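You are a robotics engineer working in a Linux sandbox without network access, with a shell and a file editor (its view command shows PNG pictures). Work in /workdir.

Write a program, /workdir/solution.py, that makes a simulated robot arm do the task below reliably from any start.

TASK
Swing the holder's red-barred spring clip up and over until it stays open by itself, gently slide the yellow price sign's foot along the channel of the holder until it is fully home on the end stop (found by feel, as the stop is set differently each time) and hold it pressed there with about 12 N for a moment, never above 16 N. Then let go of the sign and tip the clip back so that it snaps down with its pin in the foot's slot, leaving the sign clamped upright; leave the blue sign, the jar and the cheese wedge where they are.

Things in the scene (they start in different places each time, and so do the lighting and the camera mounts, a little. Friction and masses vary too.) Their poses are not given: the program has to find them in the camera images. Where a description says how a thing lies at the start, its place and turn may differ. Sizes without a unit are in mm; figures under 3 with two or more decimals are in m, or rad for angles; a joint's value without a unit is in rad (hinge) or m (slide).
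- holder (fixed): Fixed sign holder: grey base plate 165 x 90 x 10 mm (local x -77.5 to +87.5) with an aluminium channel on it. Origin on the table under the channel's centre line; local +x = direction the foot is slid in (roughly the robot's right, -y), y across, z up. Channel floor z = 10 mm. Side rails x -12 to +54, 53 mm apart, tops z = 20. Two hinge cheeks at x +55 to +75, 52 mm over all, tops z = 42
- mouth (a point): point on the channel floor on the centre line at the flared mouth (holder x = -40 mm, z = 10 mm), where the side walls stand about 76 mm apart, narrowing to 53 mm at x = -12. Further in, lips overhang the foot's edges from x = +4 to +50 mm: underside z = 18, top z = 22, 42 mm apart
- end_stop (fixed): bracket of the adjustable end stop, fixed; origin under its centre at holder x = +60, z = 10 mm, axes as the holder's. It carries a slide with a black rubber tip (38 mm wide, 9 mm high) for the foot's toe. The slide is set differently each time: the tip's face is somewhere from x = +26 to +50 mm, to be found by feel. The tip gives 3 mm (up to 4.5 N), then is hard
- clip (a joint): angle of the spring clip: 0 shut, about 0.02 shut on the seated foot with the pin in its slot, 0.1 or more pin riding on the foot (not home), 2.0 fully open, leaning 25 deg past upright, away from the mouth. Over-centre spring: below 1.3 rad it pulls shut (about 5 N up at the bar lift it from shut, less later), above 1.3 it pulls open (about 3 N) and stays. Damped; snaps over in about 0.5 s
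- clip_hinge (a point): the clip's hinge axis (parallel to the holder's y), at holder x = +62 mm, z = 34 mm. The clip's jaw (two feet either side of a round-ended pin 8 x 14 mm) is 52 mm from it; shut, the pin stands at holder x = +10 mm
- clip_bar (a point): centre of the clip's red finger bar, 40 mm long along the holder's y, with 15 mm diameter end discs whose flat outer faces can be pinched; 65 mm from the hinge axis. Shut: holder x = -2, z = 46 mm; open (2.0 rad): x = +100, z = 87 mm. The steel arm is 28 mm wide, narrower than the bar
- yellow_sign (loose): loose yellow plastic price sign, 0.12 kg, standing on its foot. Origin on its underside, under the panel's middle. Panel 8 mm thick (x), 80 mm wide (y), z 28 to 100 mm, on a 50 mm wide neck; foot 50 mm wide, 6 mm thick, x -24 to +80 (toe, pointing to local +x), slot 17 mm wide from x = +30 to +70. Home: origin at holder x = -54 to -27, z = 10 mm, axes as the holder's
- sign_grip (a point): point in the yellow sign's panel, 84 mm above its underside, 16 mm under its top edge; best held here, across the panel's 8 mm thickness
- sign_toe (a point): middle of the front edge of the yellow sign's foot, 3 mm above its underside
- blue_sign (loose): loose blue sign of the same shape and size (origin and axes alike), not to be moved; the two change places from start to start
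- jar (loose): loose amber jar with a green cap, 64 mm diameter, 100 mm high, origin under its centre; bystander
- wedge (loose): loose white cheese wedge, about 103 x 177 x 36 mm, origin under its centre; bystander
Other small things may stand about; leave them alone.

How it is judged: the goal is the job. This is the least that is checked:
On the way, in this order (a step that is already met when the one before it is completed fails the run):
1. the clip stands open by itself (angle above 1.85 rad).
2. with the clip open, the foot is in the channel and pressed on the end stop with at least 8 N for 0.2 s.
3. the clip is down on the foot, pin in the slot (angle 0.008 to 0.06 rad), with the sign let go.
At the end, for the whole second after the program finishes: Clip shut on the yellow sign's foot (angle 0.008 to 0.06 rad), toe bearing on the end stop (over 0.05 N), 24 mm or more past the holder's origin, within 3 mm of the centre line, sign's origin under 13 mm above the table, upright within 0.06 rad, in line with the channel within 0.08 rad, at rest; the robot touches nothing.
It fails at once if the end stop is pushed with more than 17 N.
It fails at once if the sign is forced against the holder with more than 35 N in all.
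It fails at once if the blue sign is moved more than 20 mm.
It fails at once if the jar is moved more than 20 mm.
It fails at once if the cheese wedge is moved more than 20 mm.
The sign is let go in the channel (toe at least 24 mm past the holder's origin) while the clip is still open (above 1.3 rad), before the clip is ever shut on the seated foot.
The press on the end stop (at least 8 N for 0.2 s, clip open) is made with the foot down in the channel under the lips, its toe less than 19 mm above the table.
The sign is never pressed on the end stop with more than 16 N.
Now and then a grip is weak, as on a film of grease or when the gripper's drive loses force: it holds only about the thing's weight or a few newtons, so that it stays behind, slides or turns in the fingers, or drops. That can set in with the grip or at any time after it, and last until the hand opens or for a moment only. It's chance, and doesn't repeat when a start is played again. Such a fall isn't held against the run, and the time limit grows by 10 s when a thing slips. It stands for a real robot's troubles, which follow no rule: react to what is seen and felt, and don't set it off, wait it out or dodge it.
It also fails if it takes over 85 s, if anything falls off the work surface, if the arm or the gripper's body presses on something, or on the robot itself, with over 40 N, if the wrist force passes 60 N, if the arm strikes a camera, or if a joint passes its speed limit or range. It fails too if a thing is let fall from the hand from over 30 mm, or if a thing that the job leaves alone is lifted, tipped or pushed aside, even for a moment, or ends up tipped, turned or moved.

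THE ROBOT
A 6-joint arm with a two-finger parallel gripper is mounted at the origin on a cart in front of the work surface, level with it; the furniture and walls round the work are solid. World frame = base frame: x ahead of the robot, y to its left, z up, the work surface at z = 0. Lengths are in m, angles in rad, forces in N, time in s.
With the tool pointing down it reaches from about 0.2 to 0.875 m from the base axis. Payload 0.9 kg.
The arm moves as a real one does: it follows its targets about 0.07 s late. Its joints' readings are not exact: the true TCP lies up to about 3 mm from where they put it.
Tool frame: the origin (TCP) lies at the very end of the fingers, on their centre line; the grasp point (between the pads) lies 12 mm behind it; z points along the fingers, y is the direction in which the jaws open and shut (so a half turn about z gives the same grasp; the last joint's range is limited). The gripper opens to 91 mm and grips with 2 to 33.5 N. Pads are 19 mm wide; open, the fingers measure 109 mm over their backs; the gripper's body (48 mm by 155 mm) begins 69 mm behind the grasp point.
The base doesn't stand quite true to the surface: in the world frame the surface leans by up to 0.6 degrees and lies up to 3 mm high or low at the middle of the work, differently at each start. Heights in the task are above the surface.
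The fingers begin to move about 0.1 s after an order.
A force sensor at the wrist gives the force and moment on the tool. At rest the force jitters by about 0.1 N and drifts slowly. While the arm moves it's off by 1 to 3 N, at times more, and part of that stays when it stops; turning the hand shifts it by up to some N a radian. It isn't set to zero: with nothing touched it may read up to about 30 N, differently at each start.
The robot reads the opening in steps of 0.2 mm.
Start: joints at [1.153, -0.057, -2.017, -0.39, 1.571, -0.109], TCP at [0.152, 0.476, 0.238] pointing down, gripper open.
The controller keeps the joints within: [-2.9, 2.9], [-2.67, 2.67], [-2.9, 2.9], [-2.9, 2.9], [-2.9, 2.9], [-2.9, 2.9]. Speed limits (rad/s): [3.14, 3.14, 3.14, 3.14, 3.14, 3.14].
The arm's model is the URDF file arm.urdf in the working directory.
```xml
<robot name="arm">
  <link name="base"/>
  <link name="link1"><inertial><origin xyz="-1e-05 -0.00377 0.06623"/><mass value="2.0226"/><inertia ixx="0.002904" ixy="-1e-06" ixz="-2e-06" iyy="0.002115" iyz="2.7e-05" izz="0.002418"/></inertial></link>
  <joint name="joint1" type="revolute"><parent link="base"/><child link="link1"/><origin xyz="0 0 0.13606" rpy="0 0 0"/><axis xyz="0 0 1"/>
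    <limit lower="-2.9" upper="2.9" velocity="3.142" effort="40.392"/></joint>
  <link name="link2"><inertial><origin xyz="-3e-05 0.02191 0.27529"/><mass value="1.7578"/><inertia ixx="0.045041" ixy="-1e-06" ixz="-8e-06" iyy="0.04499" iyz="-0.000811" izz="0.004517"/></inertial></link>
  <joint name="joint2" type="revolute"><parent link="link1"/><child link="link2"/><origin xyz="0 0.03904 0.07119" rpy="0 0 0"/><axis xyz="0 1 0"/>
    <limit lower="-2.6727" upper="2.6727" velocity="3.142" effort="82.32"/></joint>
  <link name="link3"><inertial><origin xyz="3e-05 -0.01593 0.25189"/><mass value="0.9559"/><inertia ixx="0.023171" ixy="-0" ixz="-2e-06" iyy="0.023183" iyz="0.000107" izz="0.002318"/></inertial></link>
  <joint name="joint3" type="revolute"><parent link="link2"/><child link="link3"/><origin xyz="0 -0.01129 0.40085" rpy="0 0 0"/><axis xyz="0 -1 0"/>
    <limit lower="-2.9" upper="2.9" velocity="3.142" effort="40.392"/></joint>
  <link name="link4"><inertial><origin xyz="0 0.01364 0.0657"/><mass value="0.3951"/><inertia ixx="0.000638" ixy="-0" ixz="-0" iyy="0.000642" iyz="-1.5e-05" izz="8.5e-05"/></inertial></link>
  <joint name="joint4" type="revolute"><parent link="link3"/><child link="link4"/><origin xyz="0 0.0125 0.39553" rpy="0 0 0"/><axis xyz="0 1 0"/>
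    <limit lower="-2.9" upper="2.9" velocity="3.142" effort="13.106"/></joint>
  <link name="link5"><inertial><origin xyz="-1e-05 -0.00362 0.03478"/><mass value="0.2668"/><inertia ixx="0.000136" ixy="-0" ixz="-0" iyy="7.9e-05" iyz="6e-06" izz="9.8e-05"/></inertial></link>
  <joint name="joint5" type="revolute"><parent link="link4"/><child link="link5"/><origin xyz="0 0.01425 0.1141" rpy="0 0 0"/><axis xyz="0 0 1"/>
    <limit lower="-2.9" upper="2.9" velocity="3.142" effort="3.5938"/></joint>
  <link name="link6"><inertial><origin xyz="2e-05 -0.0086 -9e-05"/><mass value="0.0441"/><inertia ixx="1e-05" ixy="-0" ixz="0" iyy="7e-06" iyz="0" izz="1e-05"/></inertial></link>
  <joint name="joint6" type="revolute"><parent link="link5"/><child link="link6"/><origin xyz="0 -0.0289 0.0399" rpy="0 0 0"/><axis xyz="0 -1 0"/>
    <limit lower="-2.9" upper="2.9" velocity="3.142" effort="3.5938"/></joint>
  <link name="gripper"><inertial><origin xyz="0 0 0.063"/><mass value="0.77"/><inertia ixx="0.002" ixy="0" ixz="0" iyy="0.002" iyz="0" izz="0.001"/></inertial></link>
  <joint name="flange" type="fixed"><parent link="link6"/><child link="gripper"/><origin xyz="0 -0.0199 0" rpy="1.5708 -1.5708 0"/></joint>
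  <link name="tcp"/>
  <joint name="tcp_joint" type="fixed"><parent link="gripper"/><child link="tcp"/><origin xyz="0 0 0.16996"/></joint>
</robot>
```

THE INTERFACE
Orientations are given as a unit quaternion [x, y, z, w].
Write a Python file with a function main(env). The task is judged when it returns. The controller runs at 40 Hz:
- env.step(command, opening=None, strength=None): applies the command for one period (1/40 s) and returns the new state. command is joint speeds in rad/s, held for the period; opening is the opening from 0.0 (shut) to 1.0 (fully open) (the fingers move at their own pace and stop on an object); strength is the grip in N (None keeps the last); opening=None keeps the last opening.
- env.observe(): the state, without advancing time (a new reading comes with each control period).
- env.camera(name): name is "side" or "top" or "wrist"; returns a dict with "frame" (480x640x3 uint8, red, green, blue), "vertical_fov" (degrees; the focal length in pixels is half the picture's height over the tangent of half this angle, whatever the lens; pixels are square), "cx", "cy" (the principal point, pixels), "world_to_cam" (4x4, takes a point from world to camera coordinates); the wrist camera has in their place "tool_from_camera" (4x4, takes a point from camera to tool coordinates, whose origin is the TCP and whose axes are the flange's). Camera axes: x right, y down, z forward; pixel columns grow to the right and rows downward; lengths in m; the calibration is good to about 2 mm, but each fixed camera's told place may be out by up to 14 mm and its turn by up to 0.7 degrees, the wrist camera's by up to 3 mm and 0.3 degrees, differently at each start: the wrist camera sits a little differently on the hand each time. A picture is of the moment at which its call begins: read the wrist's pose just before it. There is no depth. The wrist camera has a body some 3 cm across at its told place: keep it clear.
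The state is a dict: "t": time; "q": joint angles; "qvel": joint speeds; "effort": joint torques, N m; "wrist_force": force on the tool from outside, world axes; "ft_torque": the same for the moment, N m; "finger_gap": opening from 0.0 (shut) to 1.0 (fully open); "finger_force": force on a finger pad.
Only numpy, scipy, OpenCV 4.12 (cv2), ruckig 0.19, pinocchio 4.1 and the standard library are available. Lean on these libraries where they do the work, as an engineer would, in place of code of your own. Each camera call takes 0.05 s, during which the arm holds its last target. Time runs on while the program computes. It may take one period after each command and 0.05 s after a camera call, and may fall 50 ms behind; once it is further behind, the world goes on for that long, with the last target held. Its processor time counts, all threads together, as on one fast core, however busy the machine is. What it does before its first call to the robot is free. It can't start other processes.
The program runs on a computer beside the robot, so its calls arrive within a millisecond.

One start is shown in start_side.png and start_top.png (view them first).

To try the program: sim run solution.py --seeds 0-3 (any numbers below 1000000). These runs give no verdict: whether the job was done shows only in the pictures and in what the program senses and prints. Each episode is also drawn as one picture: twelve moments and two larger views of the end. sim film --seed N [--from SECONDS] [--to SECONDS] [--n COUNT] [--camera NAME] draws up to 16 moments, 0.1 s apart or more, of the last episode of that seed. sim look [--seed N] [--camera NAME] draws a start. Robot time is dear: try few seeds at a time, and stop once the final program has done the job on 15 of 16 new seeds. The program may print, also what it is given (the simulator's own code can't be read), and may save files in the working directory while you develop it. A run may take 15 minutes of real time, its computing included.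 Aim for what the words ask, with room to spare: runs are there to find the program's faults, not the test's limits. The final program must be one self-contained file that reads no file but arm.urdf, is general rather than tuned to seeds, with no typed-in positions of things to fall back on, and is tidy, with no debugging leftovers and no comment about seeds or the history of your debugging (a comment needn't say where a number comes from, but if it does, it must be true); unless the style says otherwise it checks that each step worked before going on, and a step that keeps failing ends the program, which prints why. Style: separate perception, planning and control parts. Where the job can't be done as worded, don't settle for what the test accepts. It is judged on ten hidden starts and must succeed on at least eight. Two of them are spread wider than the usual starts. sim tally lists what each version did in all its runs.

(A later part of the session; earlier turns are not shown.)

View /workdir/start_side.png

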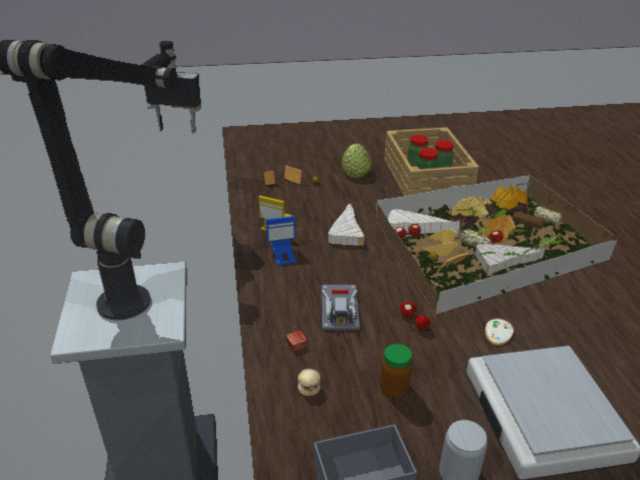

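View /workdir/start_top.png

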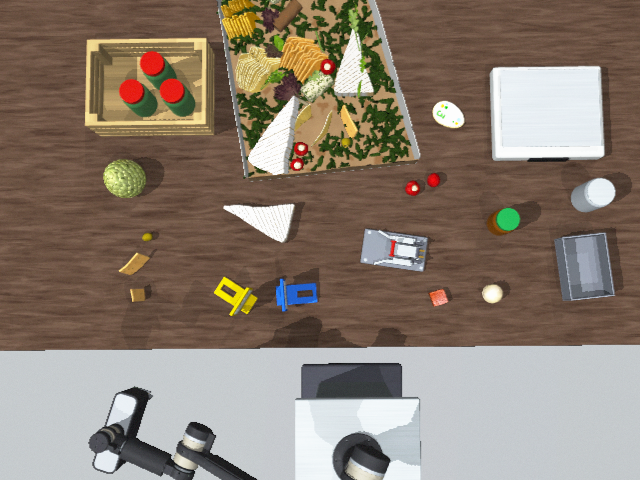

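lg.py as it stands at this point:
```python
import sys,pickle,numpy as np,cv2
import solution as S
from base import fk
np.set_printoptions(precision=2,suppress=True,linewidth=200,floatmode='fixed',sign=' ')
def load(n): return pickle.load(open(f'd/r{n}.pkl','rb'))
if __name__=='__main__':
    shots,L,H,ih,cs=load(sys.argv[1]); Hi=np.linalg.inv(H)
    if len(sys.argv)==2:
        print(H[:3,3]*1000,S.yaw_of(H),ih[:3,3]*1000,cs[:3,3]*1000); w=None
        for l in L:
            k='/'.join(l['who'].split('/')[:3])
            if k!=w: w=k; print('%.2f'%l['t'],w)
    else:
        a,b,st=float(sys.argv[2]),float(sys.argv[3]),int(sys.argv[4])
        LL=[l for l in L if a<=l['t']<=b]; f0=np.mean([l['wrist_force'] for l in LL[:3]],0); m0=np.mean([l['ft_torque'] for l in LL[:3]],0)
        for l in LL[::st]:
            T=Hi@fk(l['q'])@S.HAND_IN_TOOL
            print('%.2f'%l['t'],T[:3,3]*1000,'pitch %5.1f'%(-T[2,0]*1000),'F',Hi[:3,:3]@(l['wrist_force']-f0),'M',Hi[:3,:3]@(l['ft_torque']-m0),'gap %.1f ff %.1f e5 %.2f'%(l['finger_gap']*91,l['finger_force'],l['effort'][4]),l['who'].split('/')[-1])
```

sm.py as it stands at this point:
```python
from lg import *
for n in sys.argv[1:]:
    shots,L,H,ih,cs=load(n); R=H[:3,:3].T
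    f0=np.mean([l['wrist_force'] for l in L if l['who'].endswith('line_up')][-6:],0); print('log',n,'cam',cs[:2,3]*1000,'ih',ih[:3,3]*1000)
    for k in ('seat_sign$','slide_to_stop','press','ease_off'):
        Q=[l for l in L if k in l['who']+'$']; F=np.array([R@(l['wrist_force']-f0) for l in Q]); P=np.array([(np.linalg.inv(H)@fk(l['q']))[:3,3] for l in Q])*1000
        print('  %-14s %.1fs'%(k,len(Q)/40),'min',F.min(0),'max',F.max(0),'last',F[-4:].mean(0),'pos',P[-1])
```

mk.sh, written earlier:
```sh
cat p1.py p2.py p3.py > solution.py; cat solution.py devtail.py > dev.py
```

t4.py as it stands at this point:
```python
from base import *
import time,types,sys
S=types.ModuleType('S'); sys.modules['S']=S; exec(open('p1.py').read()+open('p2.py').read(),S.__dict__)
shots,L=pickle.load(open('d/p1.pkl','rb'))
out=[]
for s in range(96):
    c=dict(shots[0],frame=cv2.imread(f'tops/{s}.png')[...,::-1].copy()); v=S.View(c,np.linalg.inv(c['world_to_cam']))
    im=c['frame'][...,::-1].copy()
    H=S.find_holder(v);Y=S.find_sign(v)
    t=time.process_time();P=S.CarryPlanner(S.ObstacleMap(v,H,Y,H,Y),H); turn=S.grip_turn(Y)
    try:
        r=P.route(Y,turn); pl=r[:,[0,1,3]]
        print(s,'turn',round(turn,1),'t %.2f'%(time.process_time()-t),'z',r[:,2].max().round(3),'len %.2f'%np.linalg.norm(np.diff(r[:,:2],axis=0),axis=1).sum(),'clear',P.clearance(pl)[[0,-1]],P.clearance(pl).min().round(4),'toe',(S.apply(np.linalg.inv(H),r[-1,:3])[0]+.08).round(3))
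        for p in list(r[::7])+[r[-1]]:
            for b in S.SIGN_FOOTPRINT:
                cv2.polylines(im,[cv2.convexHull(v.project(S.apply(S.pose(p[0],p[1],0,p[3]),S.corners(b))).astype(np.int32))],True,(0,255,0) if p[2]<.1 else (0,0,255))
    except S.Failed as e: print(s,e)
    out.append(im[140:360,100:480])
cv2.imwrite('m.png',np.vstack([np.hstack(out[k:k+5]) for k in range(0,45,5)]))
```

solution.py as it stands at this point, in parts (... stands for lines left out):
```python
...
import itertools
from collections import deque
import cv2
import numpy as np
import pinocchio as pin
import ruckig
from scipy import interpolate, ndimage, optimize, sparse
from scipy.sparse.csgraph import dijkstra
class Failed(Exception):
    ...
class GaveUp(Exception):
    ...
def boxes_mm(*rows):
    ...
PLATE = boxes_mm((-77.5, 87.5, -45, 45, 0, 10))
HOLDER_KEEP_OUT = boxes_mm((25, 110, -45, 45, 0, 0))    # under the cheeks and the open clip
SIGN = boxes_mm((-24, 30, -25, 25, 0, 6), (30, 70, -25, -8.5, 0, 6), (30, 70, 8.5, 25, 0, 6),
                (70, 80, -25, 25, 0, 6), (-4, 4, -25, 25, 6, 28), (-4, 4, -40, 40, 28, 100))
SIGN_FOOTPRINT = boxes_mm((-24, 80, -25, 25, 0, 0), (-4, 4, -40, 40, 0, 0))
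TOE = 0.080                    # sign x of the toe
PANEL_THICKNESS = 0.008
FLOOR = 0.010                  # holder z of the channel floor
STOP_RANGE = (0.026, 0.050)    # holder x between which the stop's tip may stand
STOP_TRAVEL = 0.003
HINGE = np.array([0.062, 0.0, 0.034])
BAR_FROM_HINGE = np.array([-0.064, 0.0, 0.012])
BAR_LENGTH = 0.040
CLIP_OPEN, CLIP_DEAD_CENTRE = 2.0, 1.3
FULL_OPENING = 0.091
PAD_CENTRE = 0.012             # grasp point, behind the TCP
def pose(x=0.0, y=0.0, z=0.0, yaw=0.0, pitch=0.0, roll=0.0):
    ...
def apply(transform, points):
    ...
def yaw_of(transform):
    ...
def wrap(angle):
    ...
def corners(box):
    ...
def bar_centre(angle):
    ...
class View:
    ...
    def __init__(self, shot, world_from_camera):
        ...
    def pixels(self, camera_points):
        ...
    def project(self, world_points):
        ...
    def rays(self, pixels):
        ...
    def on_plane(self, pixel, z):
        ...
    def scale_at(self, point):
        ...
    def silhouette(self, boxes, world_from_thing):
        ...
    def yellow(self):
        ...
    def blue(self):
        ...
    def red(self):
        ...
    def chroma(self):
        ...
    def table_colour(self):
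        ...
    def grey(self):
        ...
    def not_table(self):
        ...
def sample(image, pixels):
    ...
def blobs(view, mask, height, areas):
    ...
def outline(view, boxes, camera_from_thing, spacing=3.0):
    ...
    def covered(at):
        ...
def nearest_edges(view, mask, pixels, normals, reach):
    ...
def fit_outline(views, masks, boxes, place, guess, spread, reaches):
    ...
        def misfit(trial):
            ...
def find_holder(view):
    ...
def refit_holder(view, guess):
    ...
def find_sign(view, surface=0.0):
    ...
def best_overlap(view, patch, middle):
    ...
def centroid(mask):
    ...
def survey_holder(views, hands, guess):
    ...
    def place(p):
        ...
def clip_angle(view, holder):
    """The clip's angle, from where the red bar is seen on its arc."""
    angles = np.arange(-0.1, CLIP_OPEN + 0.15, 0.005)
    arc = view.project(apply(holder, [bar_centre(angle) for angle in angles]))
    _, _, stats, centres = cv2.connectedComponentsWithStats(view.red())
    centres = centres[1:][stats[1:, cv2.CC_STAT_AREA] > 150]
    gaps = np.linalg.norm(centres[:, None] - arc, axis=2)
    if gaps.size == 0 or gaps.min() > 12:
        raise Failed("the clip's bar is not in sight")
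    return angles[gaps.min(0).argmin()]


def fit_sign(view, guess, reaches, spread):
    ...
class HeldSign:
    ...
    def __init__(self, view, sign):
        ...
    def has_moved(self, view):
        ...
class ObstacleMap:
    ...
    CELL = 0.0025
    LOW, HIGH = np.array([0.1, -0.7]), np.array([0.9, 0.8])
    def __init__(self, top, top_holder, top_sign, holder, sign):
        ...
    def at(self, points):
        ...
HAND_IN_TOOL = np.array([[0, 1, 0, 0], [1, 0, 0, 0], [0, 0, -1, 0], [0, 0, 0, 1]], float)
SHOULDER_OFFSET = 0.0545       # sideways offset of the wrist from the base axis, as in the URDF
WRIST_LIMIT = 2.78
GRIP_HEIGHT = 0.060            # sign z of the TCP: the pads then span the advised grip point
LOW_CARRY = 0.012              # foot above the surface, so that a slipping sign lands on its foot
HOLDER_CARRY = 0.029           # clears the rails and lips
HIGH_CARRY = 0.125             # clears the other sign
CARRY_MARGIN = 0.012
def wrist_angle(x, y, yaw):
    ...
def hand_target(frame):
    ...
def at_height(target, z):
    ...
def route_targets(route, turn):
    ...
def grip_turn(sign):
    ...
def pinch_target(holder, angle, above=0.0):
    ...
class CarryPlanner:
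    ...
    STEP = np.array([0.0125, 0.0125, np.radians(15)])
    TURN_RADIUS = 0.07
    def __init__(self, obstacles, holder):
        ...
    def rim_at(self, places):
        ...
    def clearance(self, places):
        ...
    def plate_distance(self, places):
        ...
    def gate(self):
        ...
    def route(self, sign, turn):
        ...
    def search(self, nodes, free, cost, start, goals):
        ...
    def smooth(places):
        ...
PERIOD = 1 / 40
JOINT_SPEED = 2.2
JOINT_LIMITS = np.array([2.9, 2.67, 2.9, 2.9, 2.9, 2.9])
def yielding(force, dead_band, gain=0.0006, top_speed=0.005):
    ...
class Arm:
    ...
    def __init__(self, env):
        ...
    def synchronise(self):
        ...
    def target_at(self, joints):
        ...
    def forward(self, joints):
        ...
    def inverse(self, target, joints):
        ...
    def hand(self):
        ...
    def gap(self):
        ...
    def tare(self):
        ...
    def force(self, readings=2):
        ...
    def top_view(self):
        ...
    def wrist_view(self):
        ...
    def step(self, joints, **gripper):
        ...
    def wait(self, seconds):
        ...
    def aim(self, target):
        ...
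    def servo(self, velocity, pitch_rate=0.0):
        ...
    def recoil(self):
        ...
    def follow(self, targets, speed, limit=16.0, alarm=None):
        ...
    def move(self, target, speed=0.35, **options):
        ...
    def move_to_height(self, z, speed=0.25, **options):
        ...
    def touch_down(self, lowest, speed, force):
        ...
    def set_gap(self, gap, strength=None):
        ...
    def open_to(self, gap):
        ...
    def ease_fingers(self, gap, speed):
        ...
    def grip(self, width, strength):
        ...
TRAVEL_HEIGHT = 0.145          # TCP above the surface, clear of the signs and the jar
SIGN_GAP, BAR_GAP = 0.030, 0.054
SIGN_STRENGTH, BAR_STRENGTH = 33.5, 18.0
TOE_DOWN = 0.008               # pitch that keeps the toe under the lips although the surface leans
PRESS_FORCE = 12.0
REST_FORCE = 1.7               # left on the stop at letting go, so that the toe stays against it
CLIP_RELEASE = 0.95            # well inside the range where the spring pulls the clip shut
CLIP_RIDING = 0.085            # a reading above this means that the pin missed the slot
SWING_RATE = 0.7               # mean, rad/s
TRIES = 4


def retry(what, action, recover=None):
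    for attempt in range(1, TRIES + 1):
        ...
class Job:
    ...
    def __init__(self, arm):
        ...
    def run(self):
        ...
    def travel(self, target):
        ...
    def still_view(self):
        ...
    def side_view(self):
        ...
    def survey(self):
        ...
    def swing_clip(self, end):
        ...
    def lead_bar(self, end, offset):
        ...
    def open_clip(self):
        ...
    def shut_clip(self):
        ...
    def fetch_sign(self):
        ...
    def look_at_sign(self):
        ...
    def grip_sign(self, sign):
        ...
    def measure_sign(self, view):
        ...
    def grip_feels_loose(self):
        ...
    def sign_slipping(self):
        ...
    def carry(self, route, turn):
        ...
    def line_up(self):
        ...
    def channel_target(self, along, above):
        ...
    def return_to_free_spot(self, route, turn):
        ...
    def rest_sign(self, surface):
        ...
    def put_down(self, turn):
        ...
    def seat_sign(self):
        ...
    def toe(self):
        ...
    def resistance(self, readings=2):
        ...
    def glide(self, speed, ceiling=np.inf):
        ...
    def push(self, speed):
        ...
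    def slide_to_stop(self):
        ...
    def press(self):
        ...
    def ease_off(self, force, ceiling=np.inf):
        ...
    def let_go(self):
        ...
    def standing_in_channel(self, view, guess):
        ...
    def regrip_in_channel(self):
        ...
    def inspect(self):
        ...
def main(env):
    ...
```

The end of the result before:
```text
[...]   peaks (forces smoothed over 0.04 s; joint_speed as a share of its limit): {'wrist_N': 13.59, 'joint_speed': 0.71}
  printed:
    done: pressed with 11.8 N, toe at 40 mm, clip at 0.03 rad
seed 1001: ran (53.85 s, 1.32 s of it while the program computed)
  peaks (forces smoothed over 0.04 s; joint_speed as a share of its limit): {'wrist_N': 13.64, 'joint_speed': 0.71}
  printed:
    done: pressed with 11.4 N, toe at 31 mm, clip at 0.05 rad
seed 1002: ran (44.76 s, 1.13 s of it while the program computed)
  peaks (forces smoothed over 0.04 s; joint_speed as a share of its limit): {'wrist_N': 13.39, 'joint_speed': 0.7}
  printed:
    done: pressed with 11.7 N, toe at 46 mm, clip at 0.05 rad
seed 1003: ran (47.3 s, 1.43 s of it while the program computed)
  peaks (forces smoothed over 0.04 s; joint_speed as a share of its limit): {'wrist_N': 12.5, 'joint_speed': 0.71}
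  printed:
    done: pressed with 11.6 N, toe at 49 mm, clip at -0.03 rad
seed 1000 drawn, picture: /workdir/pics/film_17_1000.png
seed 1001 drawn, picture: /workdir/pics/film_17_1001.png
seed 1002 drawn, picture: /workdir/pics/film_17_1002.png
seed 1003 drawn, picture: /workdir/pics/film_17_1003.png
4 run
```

```bash
cd /workdir; cat > ends.py <<'E'
import cv2,numpy as np,sys,glob
o=[]
for s in sys.argv[1:]:
    f=sorted(glob.glob(f'pics/film_*_{s}.png'),key=lambda p:int(p.split('_')[1]))[-1]; im=cv2.imread(f)
    a=cv2.resize(im[845:1035,170:450],(476,323),interpolation=cv2.INTER_CUBIC); a=(255*(a/255)**.7).astype(np.uint8); b=cv2.resize(im[800:1020,680:1130],(476,233))
    t=np.vstack([a,b]); cv2.putText(t,s,(5,22),0,.8,(0,255,0),2); o.append(t)
cv2.imwrite('m.png',np.vstack([np.hstack(o[k:k+4]) for k in range(0,len(o),4)]))
E
python3 ends.py 1000 1001 1002 1003
```

View /workdir/m.png

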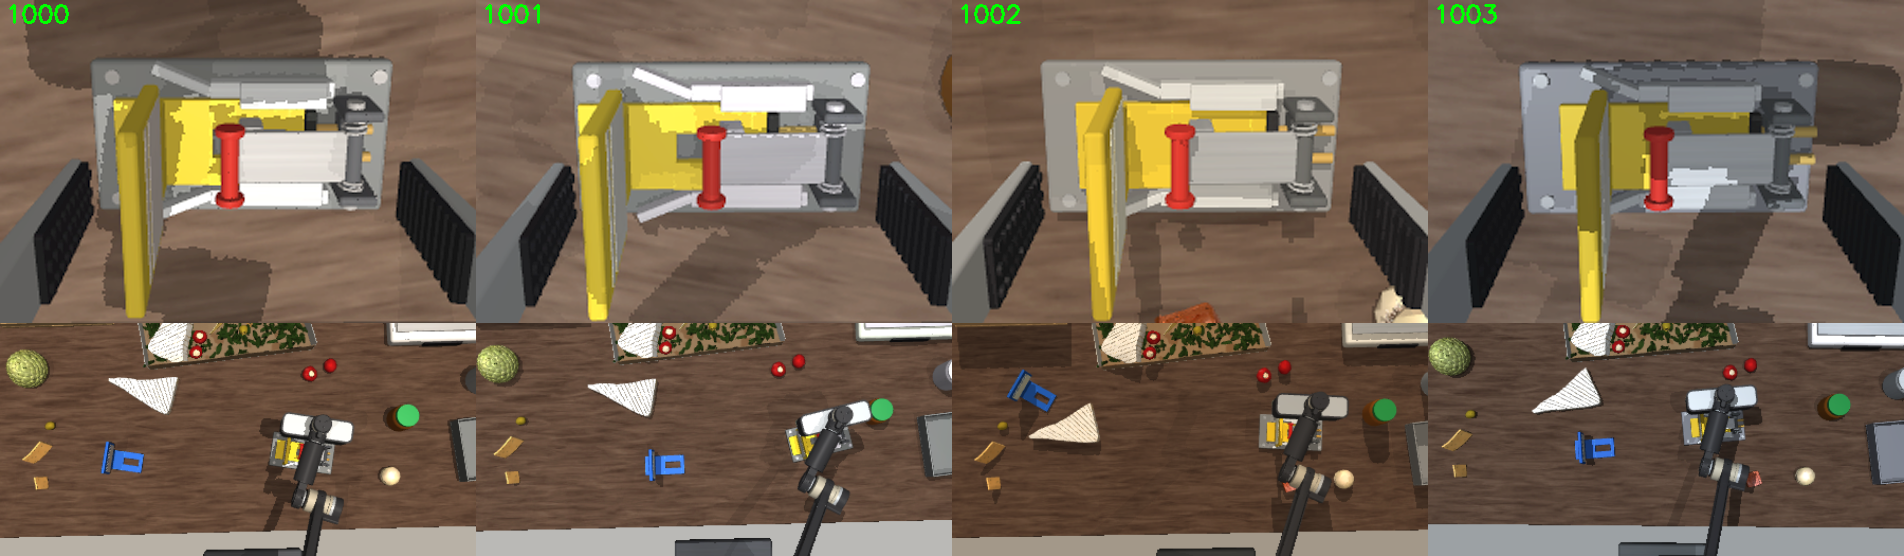

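```bash
cd /workdir; cat > t9.py <<'E'
from lg import *
np.set_printoptions(precision=3)
def ang(view,holder,mode):
    angles=np.arange(-0.1,2.15,0.005); arc=view.project(S.apply(holder,[S.bar_centre(a) for a in angles]))
    red=(cv2.inRange(view.hsv,(0,135,45),(6,255,255))|cv2.inRange(view.hsv,(172,135,45),(180,255,255)))//255
    cs=[c for c in cv2.findContours(red,cv2.RETR_EXTERNAL,cv2.CHAIN_APPROX_NONE)[0] if cv2.contourArea(c)>130]
    C=np.array([cv2.minAreaRect(c)[0] for c in cs]); g=np.linalg.norm(C[:,None]-arc,axis=2); return angles[g.min(0).argmin()]
for n in range(2,11):
    shots,L,H,ih,cs=load(n)
    def view(c): return S.View(c,fk(c['q'])@S.HAND_IN_TOOL@cs@S.HAND_IN_TOOL@c['tool_from_camera'])
    a=view(shots[1]); b=view([s for s in shots if 'inspect' in s['who']][0]); Ha,Hb=S.refit_holder(a,H),S.refit_holder(b,H)
    o=view([s for s in shots if 'open_clip' in s['who']][-1])
    print(n,np.array([S.clip_angle(a,Ha),S.clip_angle(b,Hb),S.clip_angle(o,H)]),np.array([ang(a,Ha,0),ang(b,Hb,0),ang(o,H,0)]))
E
python3 t9.py
for s in $(seq 96 239); do p=$(sim look --seed $((s+5000)) --camera top | sed 's/picture: //'); mv $p tops/$s.png; done
sed -i 's/range(96)/range(96,240)/; s/    H=S.find_holder(v);Y=S.find_sign(v)/    try: H=S.find_holder(v);Y=S.find_sign(v)\n    except S.Failed as e: print(s,"FAIL",e); continue/; s/^    out.append(im\[140:360,100:480\])/    if r[:,2].max()>.1 or P.clearance(pl).min()<.0126: out.append(cv2.putText(im[120:360,100:540].copy(),str(s+5000),(5,20),0,.7,(255,255,255),2))/; s/^cv2.imwrite.*/out+=[out[0]*0]*(-len(out)%4); cv2.imwrite("m.png",np.vstack([np.hstack(out[k:k+4]) for k in range(0,len(out),4)]))/' t4.py; python3 t4.py > o.txt; wc -l o.txt; grep -v turn o.txt; grep -c "z 0.125" o.txt; grep -c "turn 3.1" o.txt; awk '{print $9}' o.txt | sort -n | tail -3
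```

View /workdir/m.png

```text
2 [ 0.000  0.045  2.025] [ 0.020  0.050  2.020]
3 [ 0.005  0.050  2.015] [ 0.030  0.040  2.015]
4 [ 0.005  0.020  1.975] [ 0.030  0.040  1.970]
5 [ 0.010  0.055  2.010] [ 0.020  0.065  2.005]
6 [ 0.020  0.035  2.005] [ 0.045  0.050  2.000]
7 [-0.020  0.005  1.990] [-0.005  0.030  1.985]
8 [-0.010  0.040  2.010] [ 0.005  0.035  2.000]
9 [ 0.010  0.040  1.985] [ 0.015  0.040  1.975]
10 [ 0.010  0.040  1.985] [ 0.010  0.030  1.980]
144 o.txt
1
23
0.65
0.65
0.69
```

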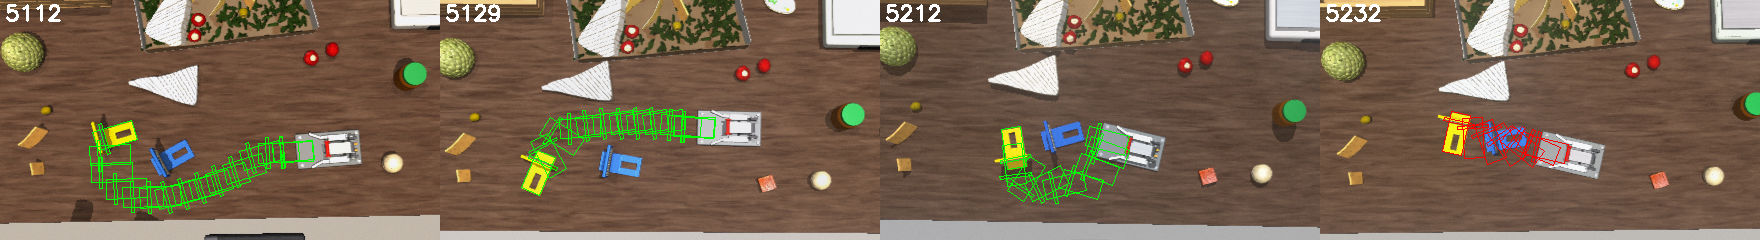

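```bash
cd /workdir; python3 - <<'E'
def sub(s,a,b):
    assert s.count(a)==1,(a,s.count(a)); return s.replace(a,b)
s=open('p1.py').read()
s=s.replace("135, 70)","135, 45)")
s=sub(s,'''    _, _, stats, centres = cv2.connectedComponentsWithStats(view.red())
    centres = centres[1:][stats[1:, cv2.CC_STAT_AREA] > 150]
    gaps = np.linalg.norm(centres[:, None] - arc, axis=2)
''','''    contours, _ = cv2.findContours(view.red(), cv2.RETR_EXTERNAL, cv2.CHAIN_APPROX_SIMPLE)
    centres = [cv2.minAreaRect(contour)[0] for contour in contours if cv2.contourArea(contour) > 130]
    gaps = np.linalg.norm(np.reshape(centres, (-1, 1, 2)) - arc, axis=2)
''')
open('p1.py','w').write(s)
s=open('p3.py').read()
s=sub(s,"CLIP_RIDING = 0.085 ","CLIP_RIDING = 0.075 ")
open('p3.py','w').write(s)
E
sh mk.sh; for s in 5232 5212 5112 5129; do sim run solution.py --seeds $s; done; python3 ends.py 5232 5212 5112 5129
```

View /workdir/m.png

```text
seed 5232: ran (40.84 s, 0.74 s of it while the program computed)
  peaks (forces smoothed over 0.04 s; joint_speed as a share of its limit): {'wrist_N': 14.77, 'joint_speed': 0.71}
  printed:
    done: pressed with 12.5 N, toe at 29 mm, clip at 0.04 rad
seed 5232 drawn, picture: /workdir/pics/film_18_5232.png
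1 run
seed 5212: ran (41.38 s, 0.38 s of it while the program computed)
  peaks (forces smoothed over 0.04 s; joint_speed as a share of its limit): {'wrist_N': 16.93, 'joint_speed': 0.71}
  printed:
    done: pressed with 12.4 N, toe at 40 mm, clip at 0.03 rad
seed 5212 drawn, picture: /workdir/pics/film_19_5212.png
1 run
seed 5112: ran (45.48 s, 1.08 s of it while the program computed)
  peaks (forces smoothed over 0.04 s; joint_speed as a share of its limit): {'wrist_N': 12.9, 'joint_speed': 0.71}
  printed:
    done: pressed with 11.6 N, toe at 41 mm, clip at 0.06 rad
seed 5112 drawn, picture: /workdir/pics/film_20_5112.png
1 run
seed 5129: ran (48.74 s, 0.67 s of it while the program computed)
  peaks (forces smoothed over 0.04 s; joint_speed as a share of its limit): {'wrist_N': 13.56, 'joint_speed': 0.71}
  printed:
    fetching the sign, try 1: the grip on the sign does not hold
    done: pressed with 11.6 N, toe at 26 mm, clip at 0.03 rad
seed 5129 drawn, picture: /workdir/pics/film_21_5129.png
1 run
```

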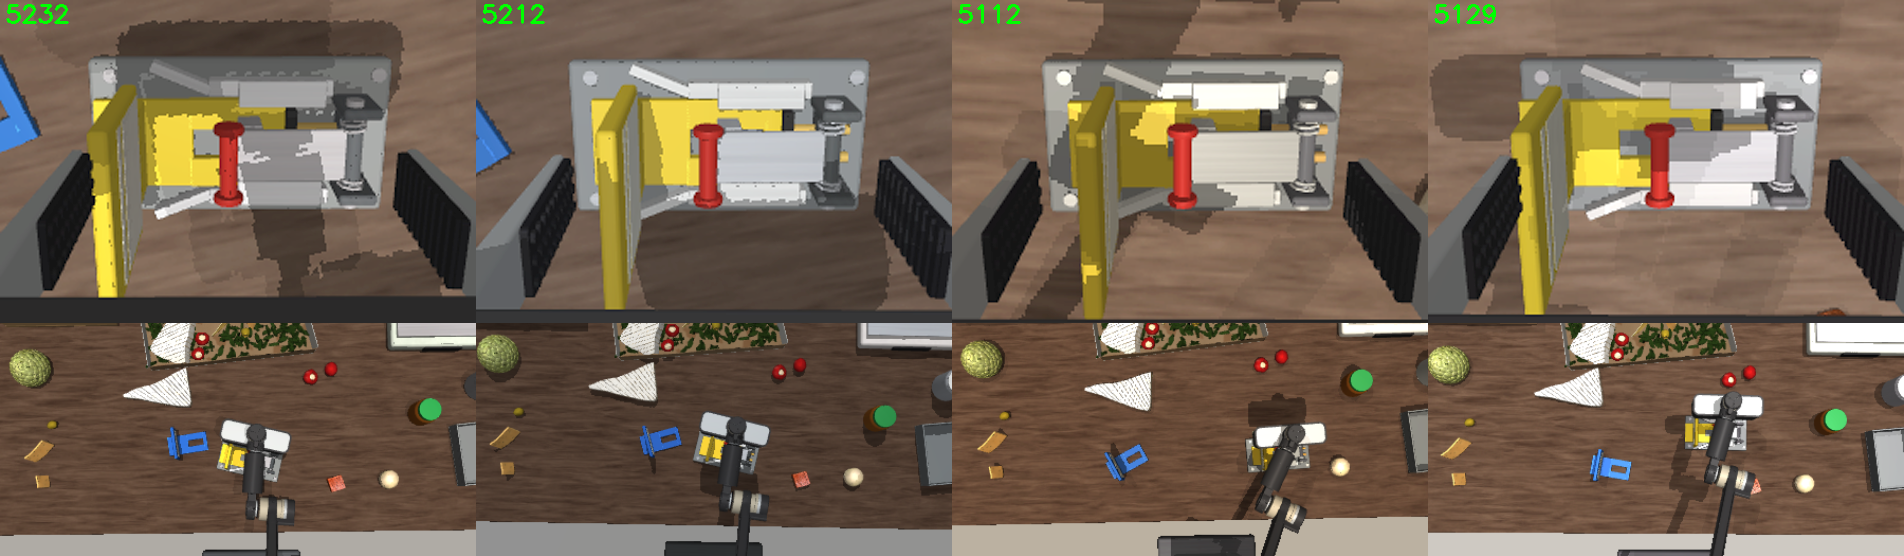

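```bash
cd /workdir; sim film --seed 5212 --from 0 --to 41.3 --n 2 --camera top; sim run dev.py --seeds 5212; python3 sm.py 11; python3 - <<'E'
from lg import *
import itertools
shots,L,H,ih,cs=load(11)
for w,g in itertools.groupby(L,lambda l:'/'.join(l['who'].replace('/sign_slipping','').split('/')[:3])):
    g=list(g);F=np.array([l['wrist_force'] for l in g]); d=np.linalg.norm(F-F[0],axis=1)
    if d.max()>7: print(w,round(g[d.argmax()]['t'],1),H[:3,:3].T@(F-F[0])[d.argmax()])
E
python3 -c "
import cv2,glob
for f in glob.glob('pics/part*5212*'): print(f,cv2.imread(f).shape)"
```

```text
picture: /workdir/pics/part_1_5212.png
seed 5212: ran (46.6 s, 0.62 s of it while the program computed)
  peaks (forces smoothed over 0.04 s; joint_speed as a share of its limit): {'wrist_N': 18.36, 'joint_speed': 0.71}
  printed:
    fetching the sign, try 1: the grip on the sign does not hold
    done: pressed with 12.3 N, toe at 40 mm, clip at 0.04 rad
    find_ 0.85/0.017 | measu 0.72/0.006 | find_ 0.90/0.021 | measu 0.72/0.008 | measu 0.70/0.012 | measu 0.58/0.023 | stand 0.59/0.025 | stand 0.49/0.021
    program end 45.225
    log 11
seed 5212 drawn, picture: /workdir/pics/film_22_5212.png
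1 run
log 11 cam [-1.52  0.43] ih [  0.48   0.58 -58.80]
  seat_sign$     0.8s min [-0.45 -0.71 -0.48] max [ 0.57  0.33  2.79] last [ 0.09 -0.36  1.72] pos [-83.44   0.01  71.07]
  slide_to_stop  4.4s min [-3.25 -1.12  0.95] max [ 0.21  0.50  5.25] last [-3.00 -0.24  1.72] pos [-38.27  -0.38  72.03]
  press          2.6s min [-13.07  -1.11   1.85] max [-3.59  0.12  2.93] last [-13.03  -0.07   2.57] pos [-35.60  -0.80  73.29]
  ease_off       1.9s min [-12.98  -0.31  -0.14] max [-2.29  1.54  2.57] last [-2.41 -0.27  2.19] pos [-38.46  -0.31  71.69]
open_clip/swing_clip 5.9 [-0.37  7.92 -5.59]
open_clip/swing_clip/lead_bar 8.1 [ -6.17 -15.55  13.45]
seat_sign/press/push 33.4 [-9.48  0.29  0.78]
seat_sign/ease_off/glide 35.3 [10.69 -0.42 -0.34]
shut_clip/swing_clip 40.7 [ 0.55  9.13 -5.30]
shut_clip/swing_clip/lead_bar 41.9 [ 5.18 -9.39  8.17]
pics/part_1_5212.png (450, 1200, 3)
```

```bash
cd /workdir; sim run solution.py --seeds 1004-1009; python3 ends.py 1004 1005 1006 1007 1008 1009 1004 1005
```

View /workdir/pics/part_1_5212.png

```text
seed 1004: ran (44.02 s, 0.89 s of it while the program computed)
  peaks (forces smoothed over 0.04 s; joint_speed as a share of its limit): {'wrist_N': 11.99, 'joint_speed': 0.71}
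  printed:
    done: pressed with 11.6 N, toe at 34 mm, clip at 0.05 rad
seed 1005: ran (40.98 s, 0.82 s of it while the program computed)
  peaks (forces smoothed over 0.04 s; joint_speed as a share of its limit): {'wrist_N': 11.85, 'joint_speed': 0.71}
  printed:
    done: pressed with 11.6 N, toe at 28 mm, clip at 0.04 rad
seed 1006: ran (44.4 s, 0.92 s of it while the program computed)
  peaks (forces smoothed over 0.04 s; joint_speed as a share of its limit): {'wrist_N': 12.46, 'joint_speed': 0.71}
  printed:
    stopped: the sign does not stand upright in the channel
seed 1007: ran (44.97 s, 0.94 s of it while the program computed)
  peaks (forces smoothed over 0.04 s; joint_speed as a share of its limit): {'wrist_N': 12.81, 'joint_speed': 0.71}
  printed:
    done: pressed with 11.5 N, toe at 41 mm, clip at 0.06 rad
seed 1008: ran (42.88 s, 0.53 s of it while the program computed)
  peaks (forces smoothed over 0.04 s; joint_speed as a share of its limit): {'wrist_N': 14.16, 'joint_speed': 0.71}
  printed:
    done: pressed with 11.5 N, toe at 33 mm, clip at 0.04 rad
seed 1009: ran (44.69 s, 0.57 s of it while the program computed)
  peaks (forces smoothed over 0.04 s; joint_speed as a share of its limit): {'wrist_N': 13.78, 'joint_speed': 0.71}
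  printed:
    pressing the sign home, try 1: the grip is giving way
    done: pressed with 11.7 N, toe at 46 mm, clip at 0.06 rad
seed 1004 drawn, picture: /workdir/pics/film_28_1004.png
seed 1005 drawn, picture: /workdir/pics/film_28_1005.png
seed 1006 drawn, picture: /workdir/pics/film_28_1006.png
seed 1007 drawn, picture: /workdir/pics/film_28_1007.png
seed 1008 drawn, picture: /workdir/pics/film_28_1008.png
seed 1009 drawn, picture: /workdir/pics/film_28_1009.png
6 run
```

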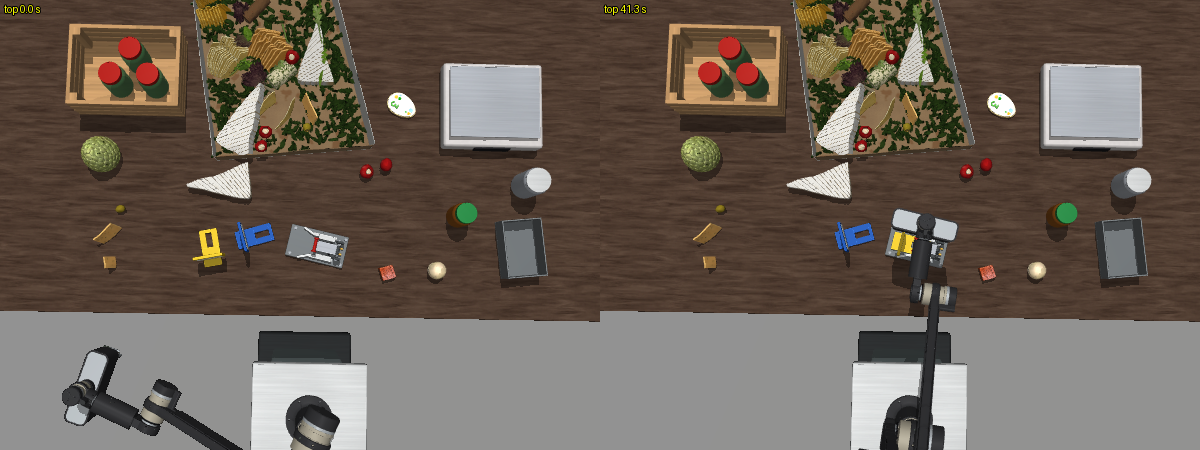

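View /workdir/m.png

View /workdir/pics/film_28_1006.png

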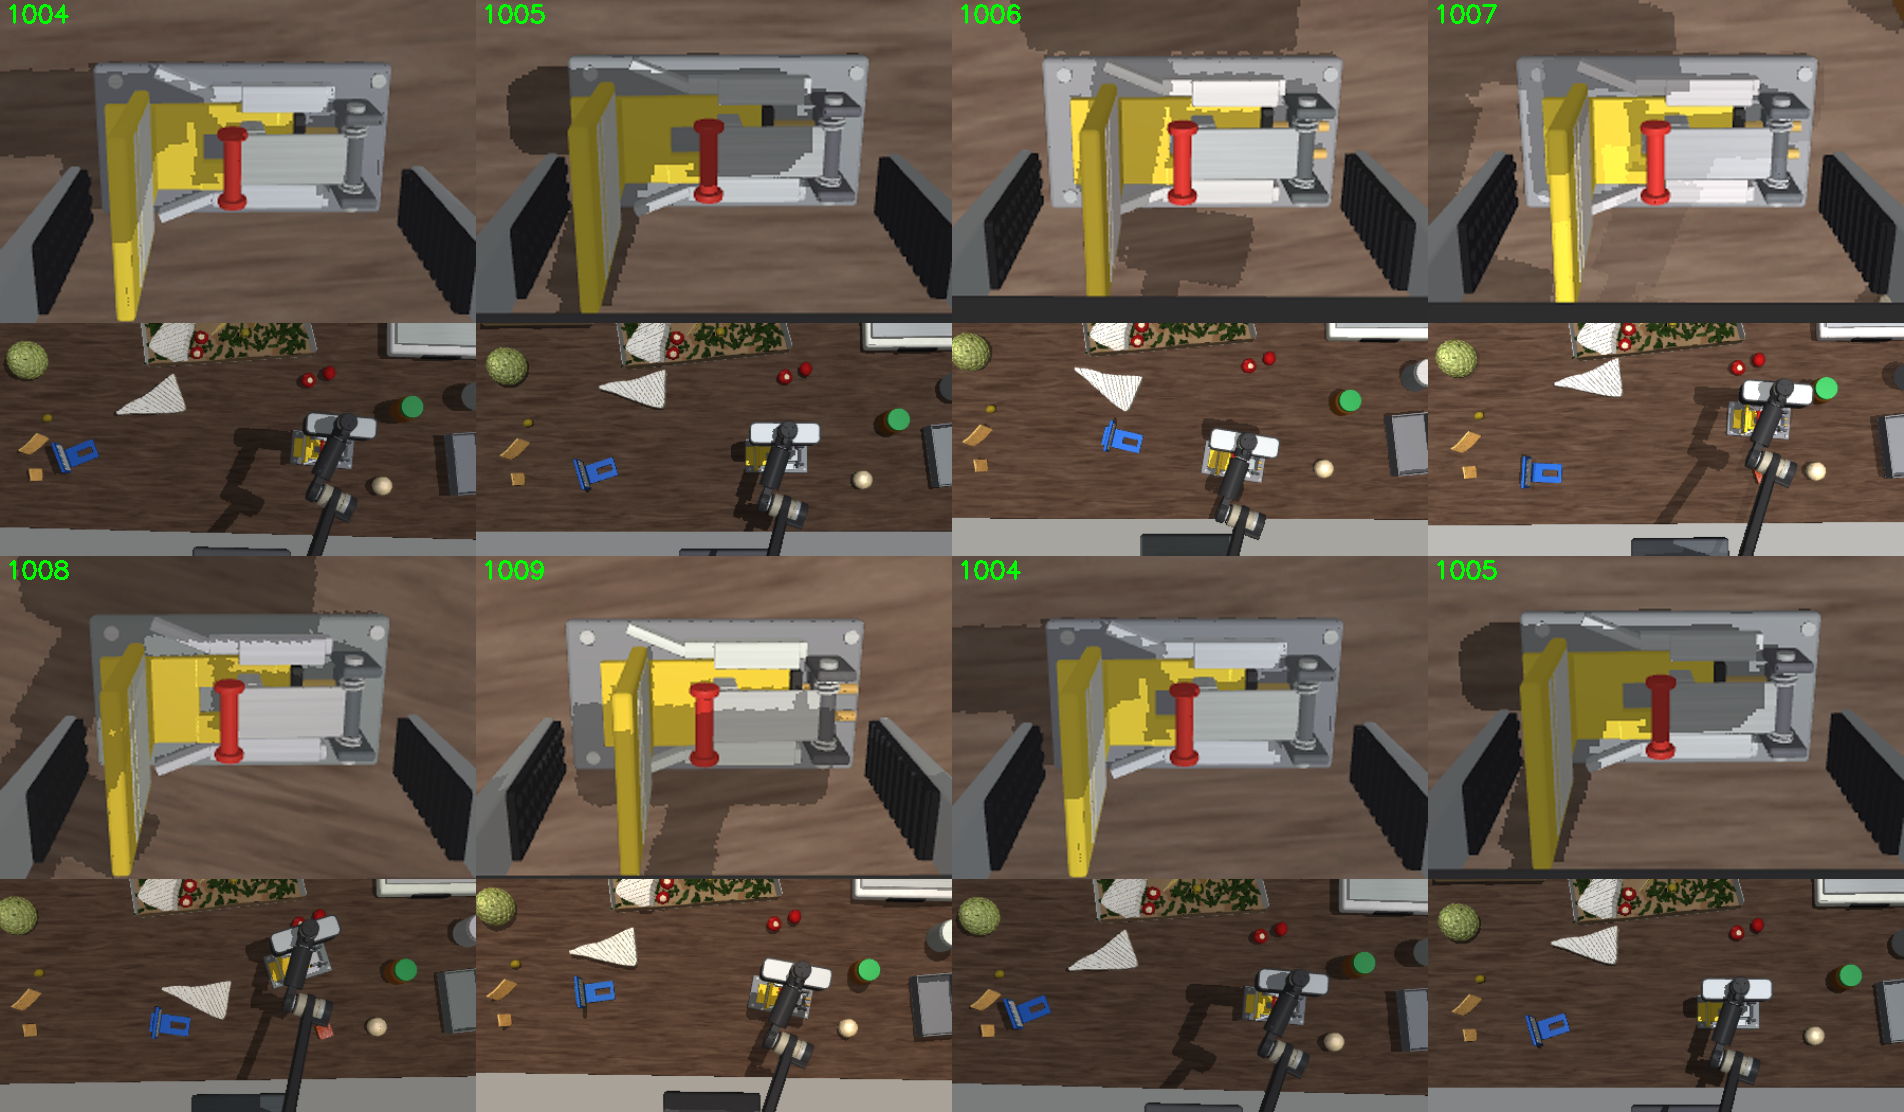

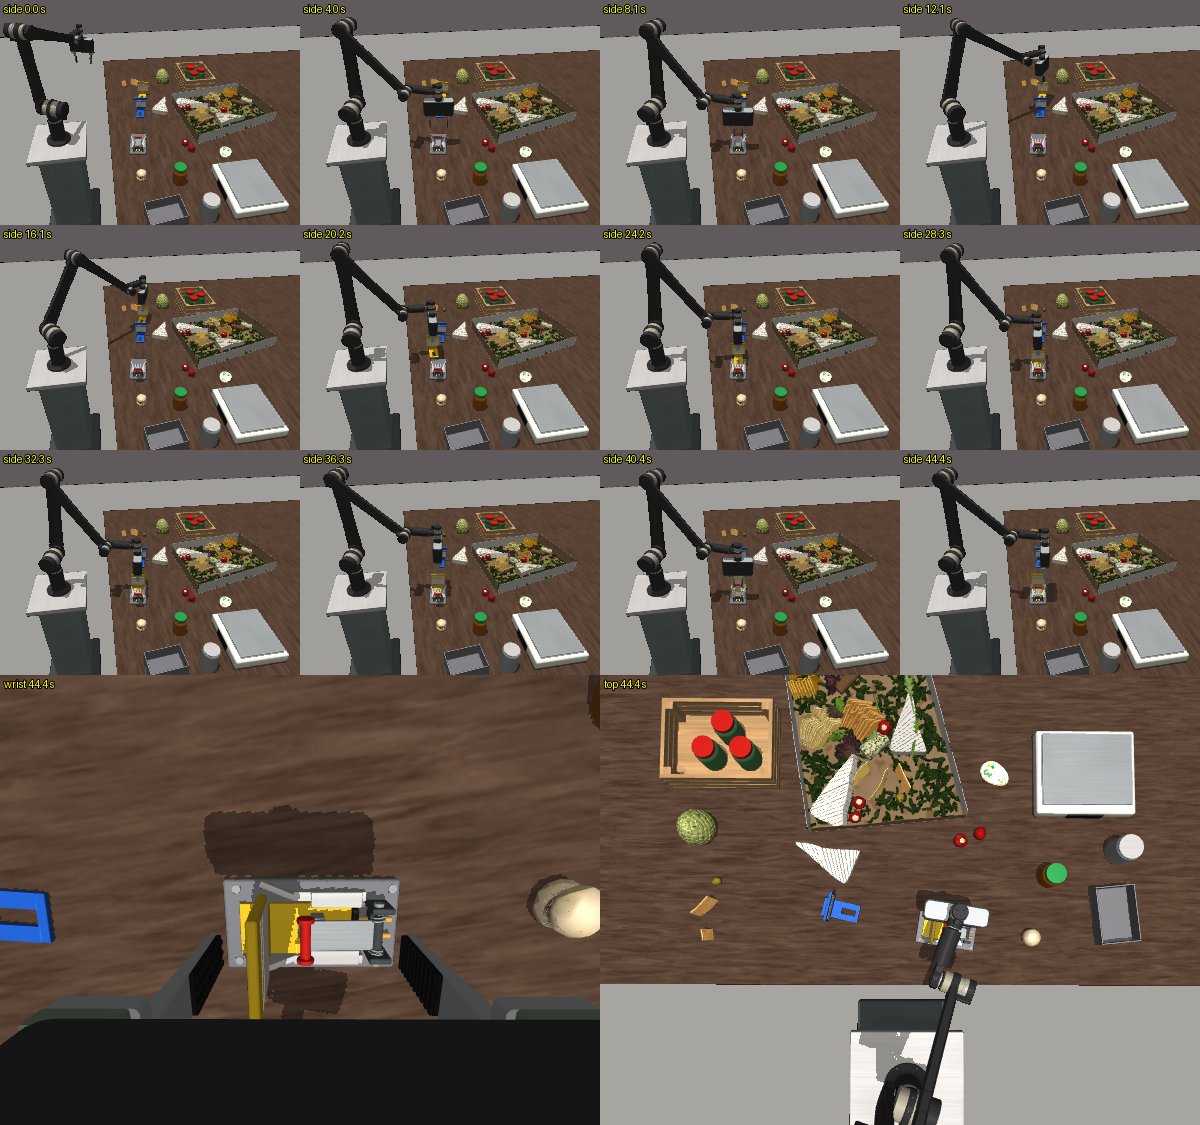

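```bash
cd /workdir; cat > diff.py <<'E'
import subprocess,sys,cv2,numpy as np
o=[]
for s in sys.argv[1:]:
    r=subprocess.run(f'sim film --seed {s} --from 0 --n 2 --camera top'.split(),capture_output=True,text=True).stdout; im=cv2.imread(r.split('picture: ')[1].strip()).astype(int)
    a,b=im[:,:600],im[:,600:]; d=np.abs(a-b).max(2)>25; v=(a*.6).astype(np.uint8); v[d]=(255,0,255); v=v[120:340,70:545].copy(); cv2.putText(v,s,(5,20),0,.7,(0,255,0),2); o.append(v)
o+=[o[0]*0]*(-len(o)%4); cv2.imwrite('m.png',np.vstack([np.hstack(o[k:k+4]) for k in range(0,len(o),4)]))
E
python3 diff.py 5232 5212 5112 5129 1000 1001 1002 1003 1004 1005 1006 1007 1008 1009 54 63 3 37 75 39; sim run dev.py --seeds 1006
```

View /workdir/m.png

```text
seed 1006: ran (44.15 s, 0.53 s of it while the program computed)
  peaks (forces smoothed over 0.04 s; joint_speed as a share of its limit): {'wrist_N': 12.83, 'joint_speed': 0.71}
  printed:
    done: pressed with 12.3 N, toe at 43 mm, clip at 0.02 rad
    find_ 0.22/0.061 | find_ 0.86/0.012 | measu 0.70/0.009 | measu 0.66/0.009 | measu 0.56/0.022 | stand 0.64/0.016 | stand 0.45/0.018
    program end 42.8
    log 12
seed 1006 drawn, picture: /workdir/pics/film_29_1006.png
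1 run
```

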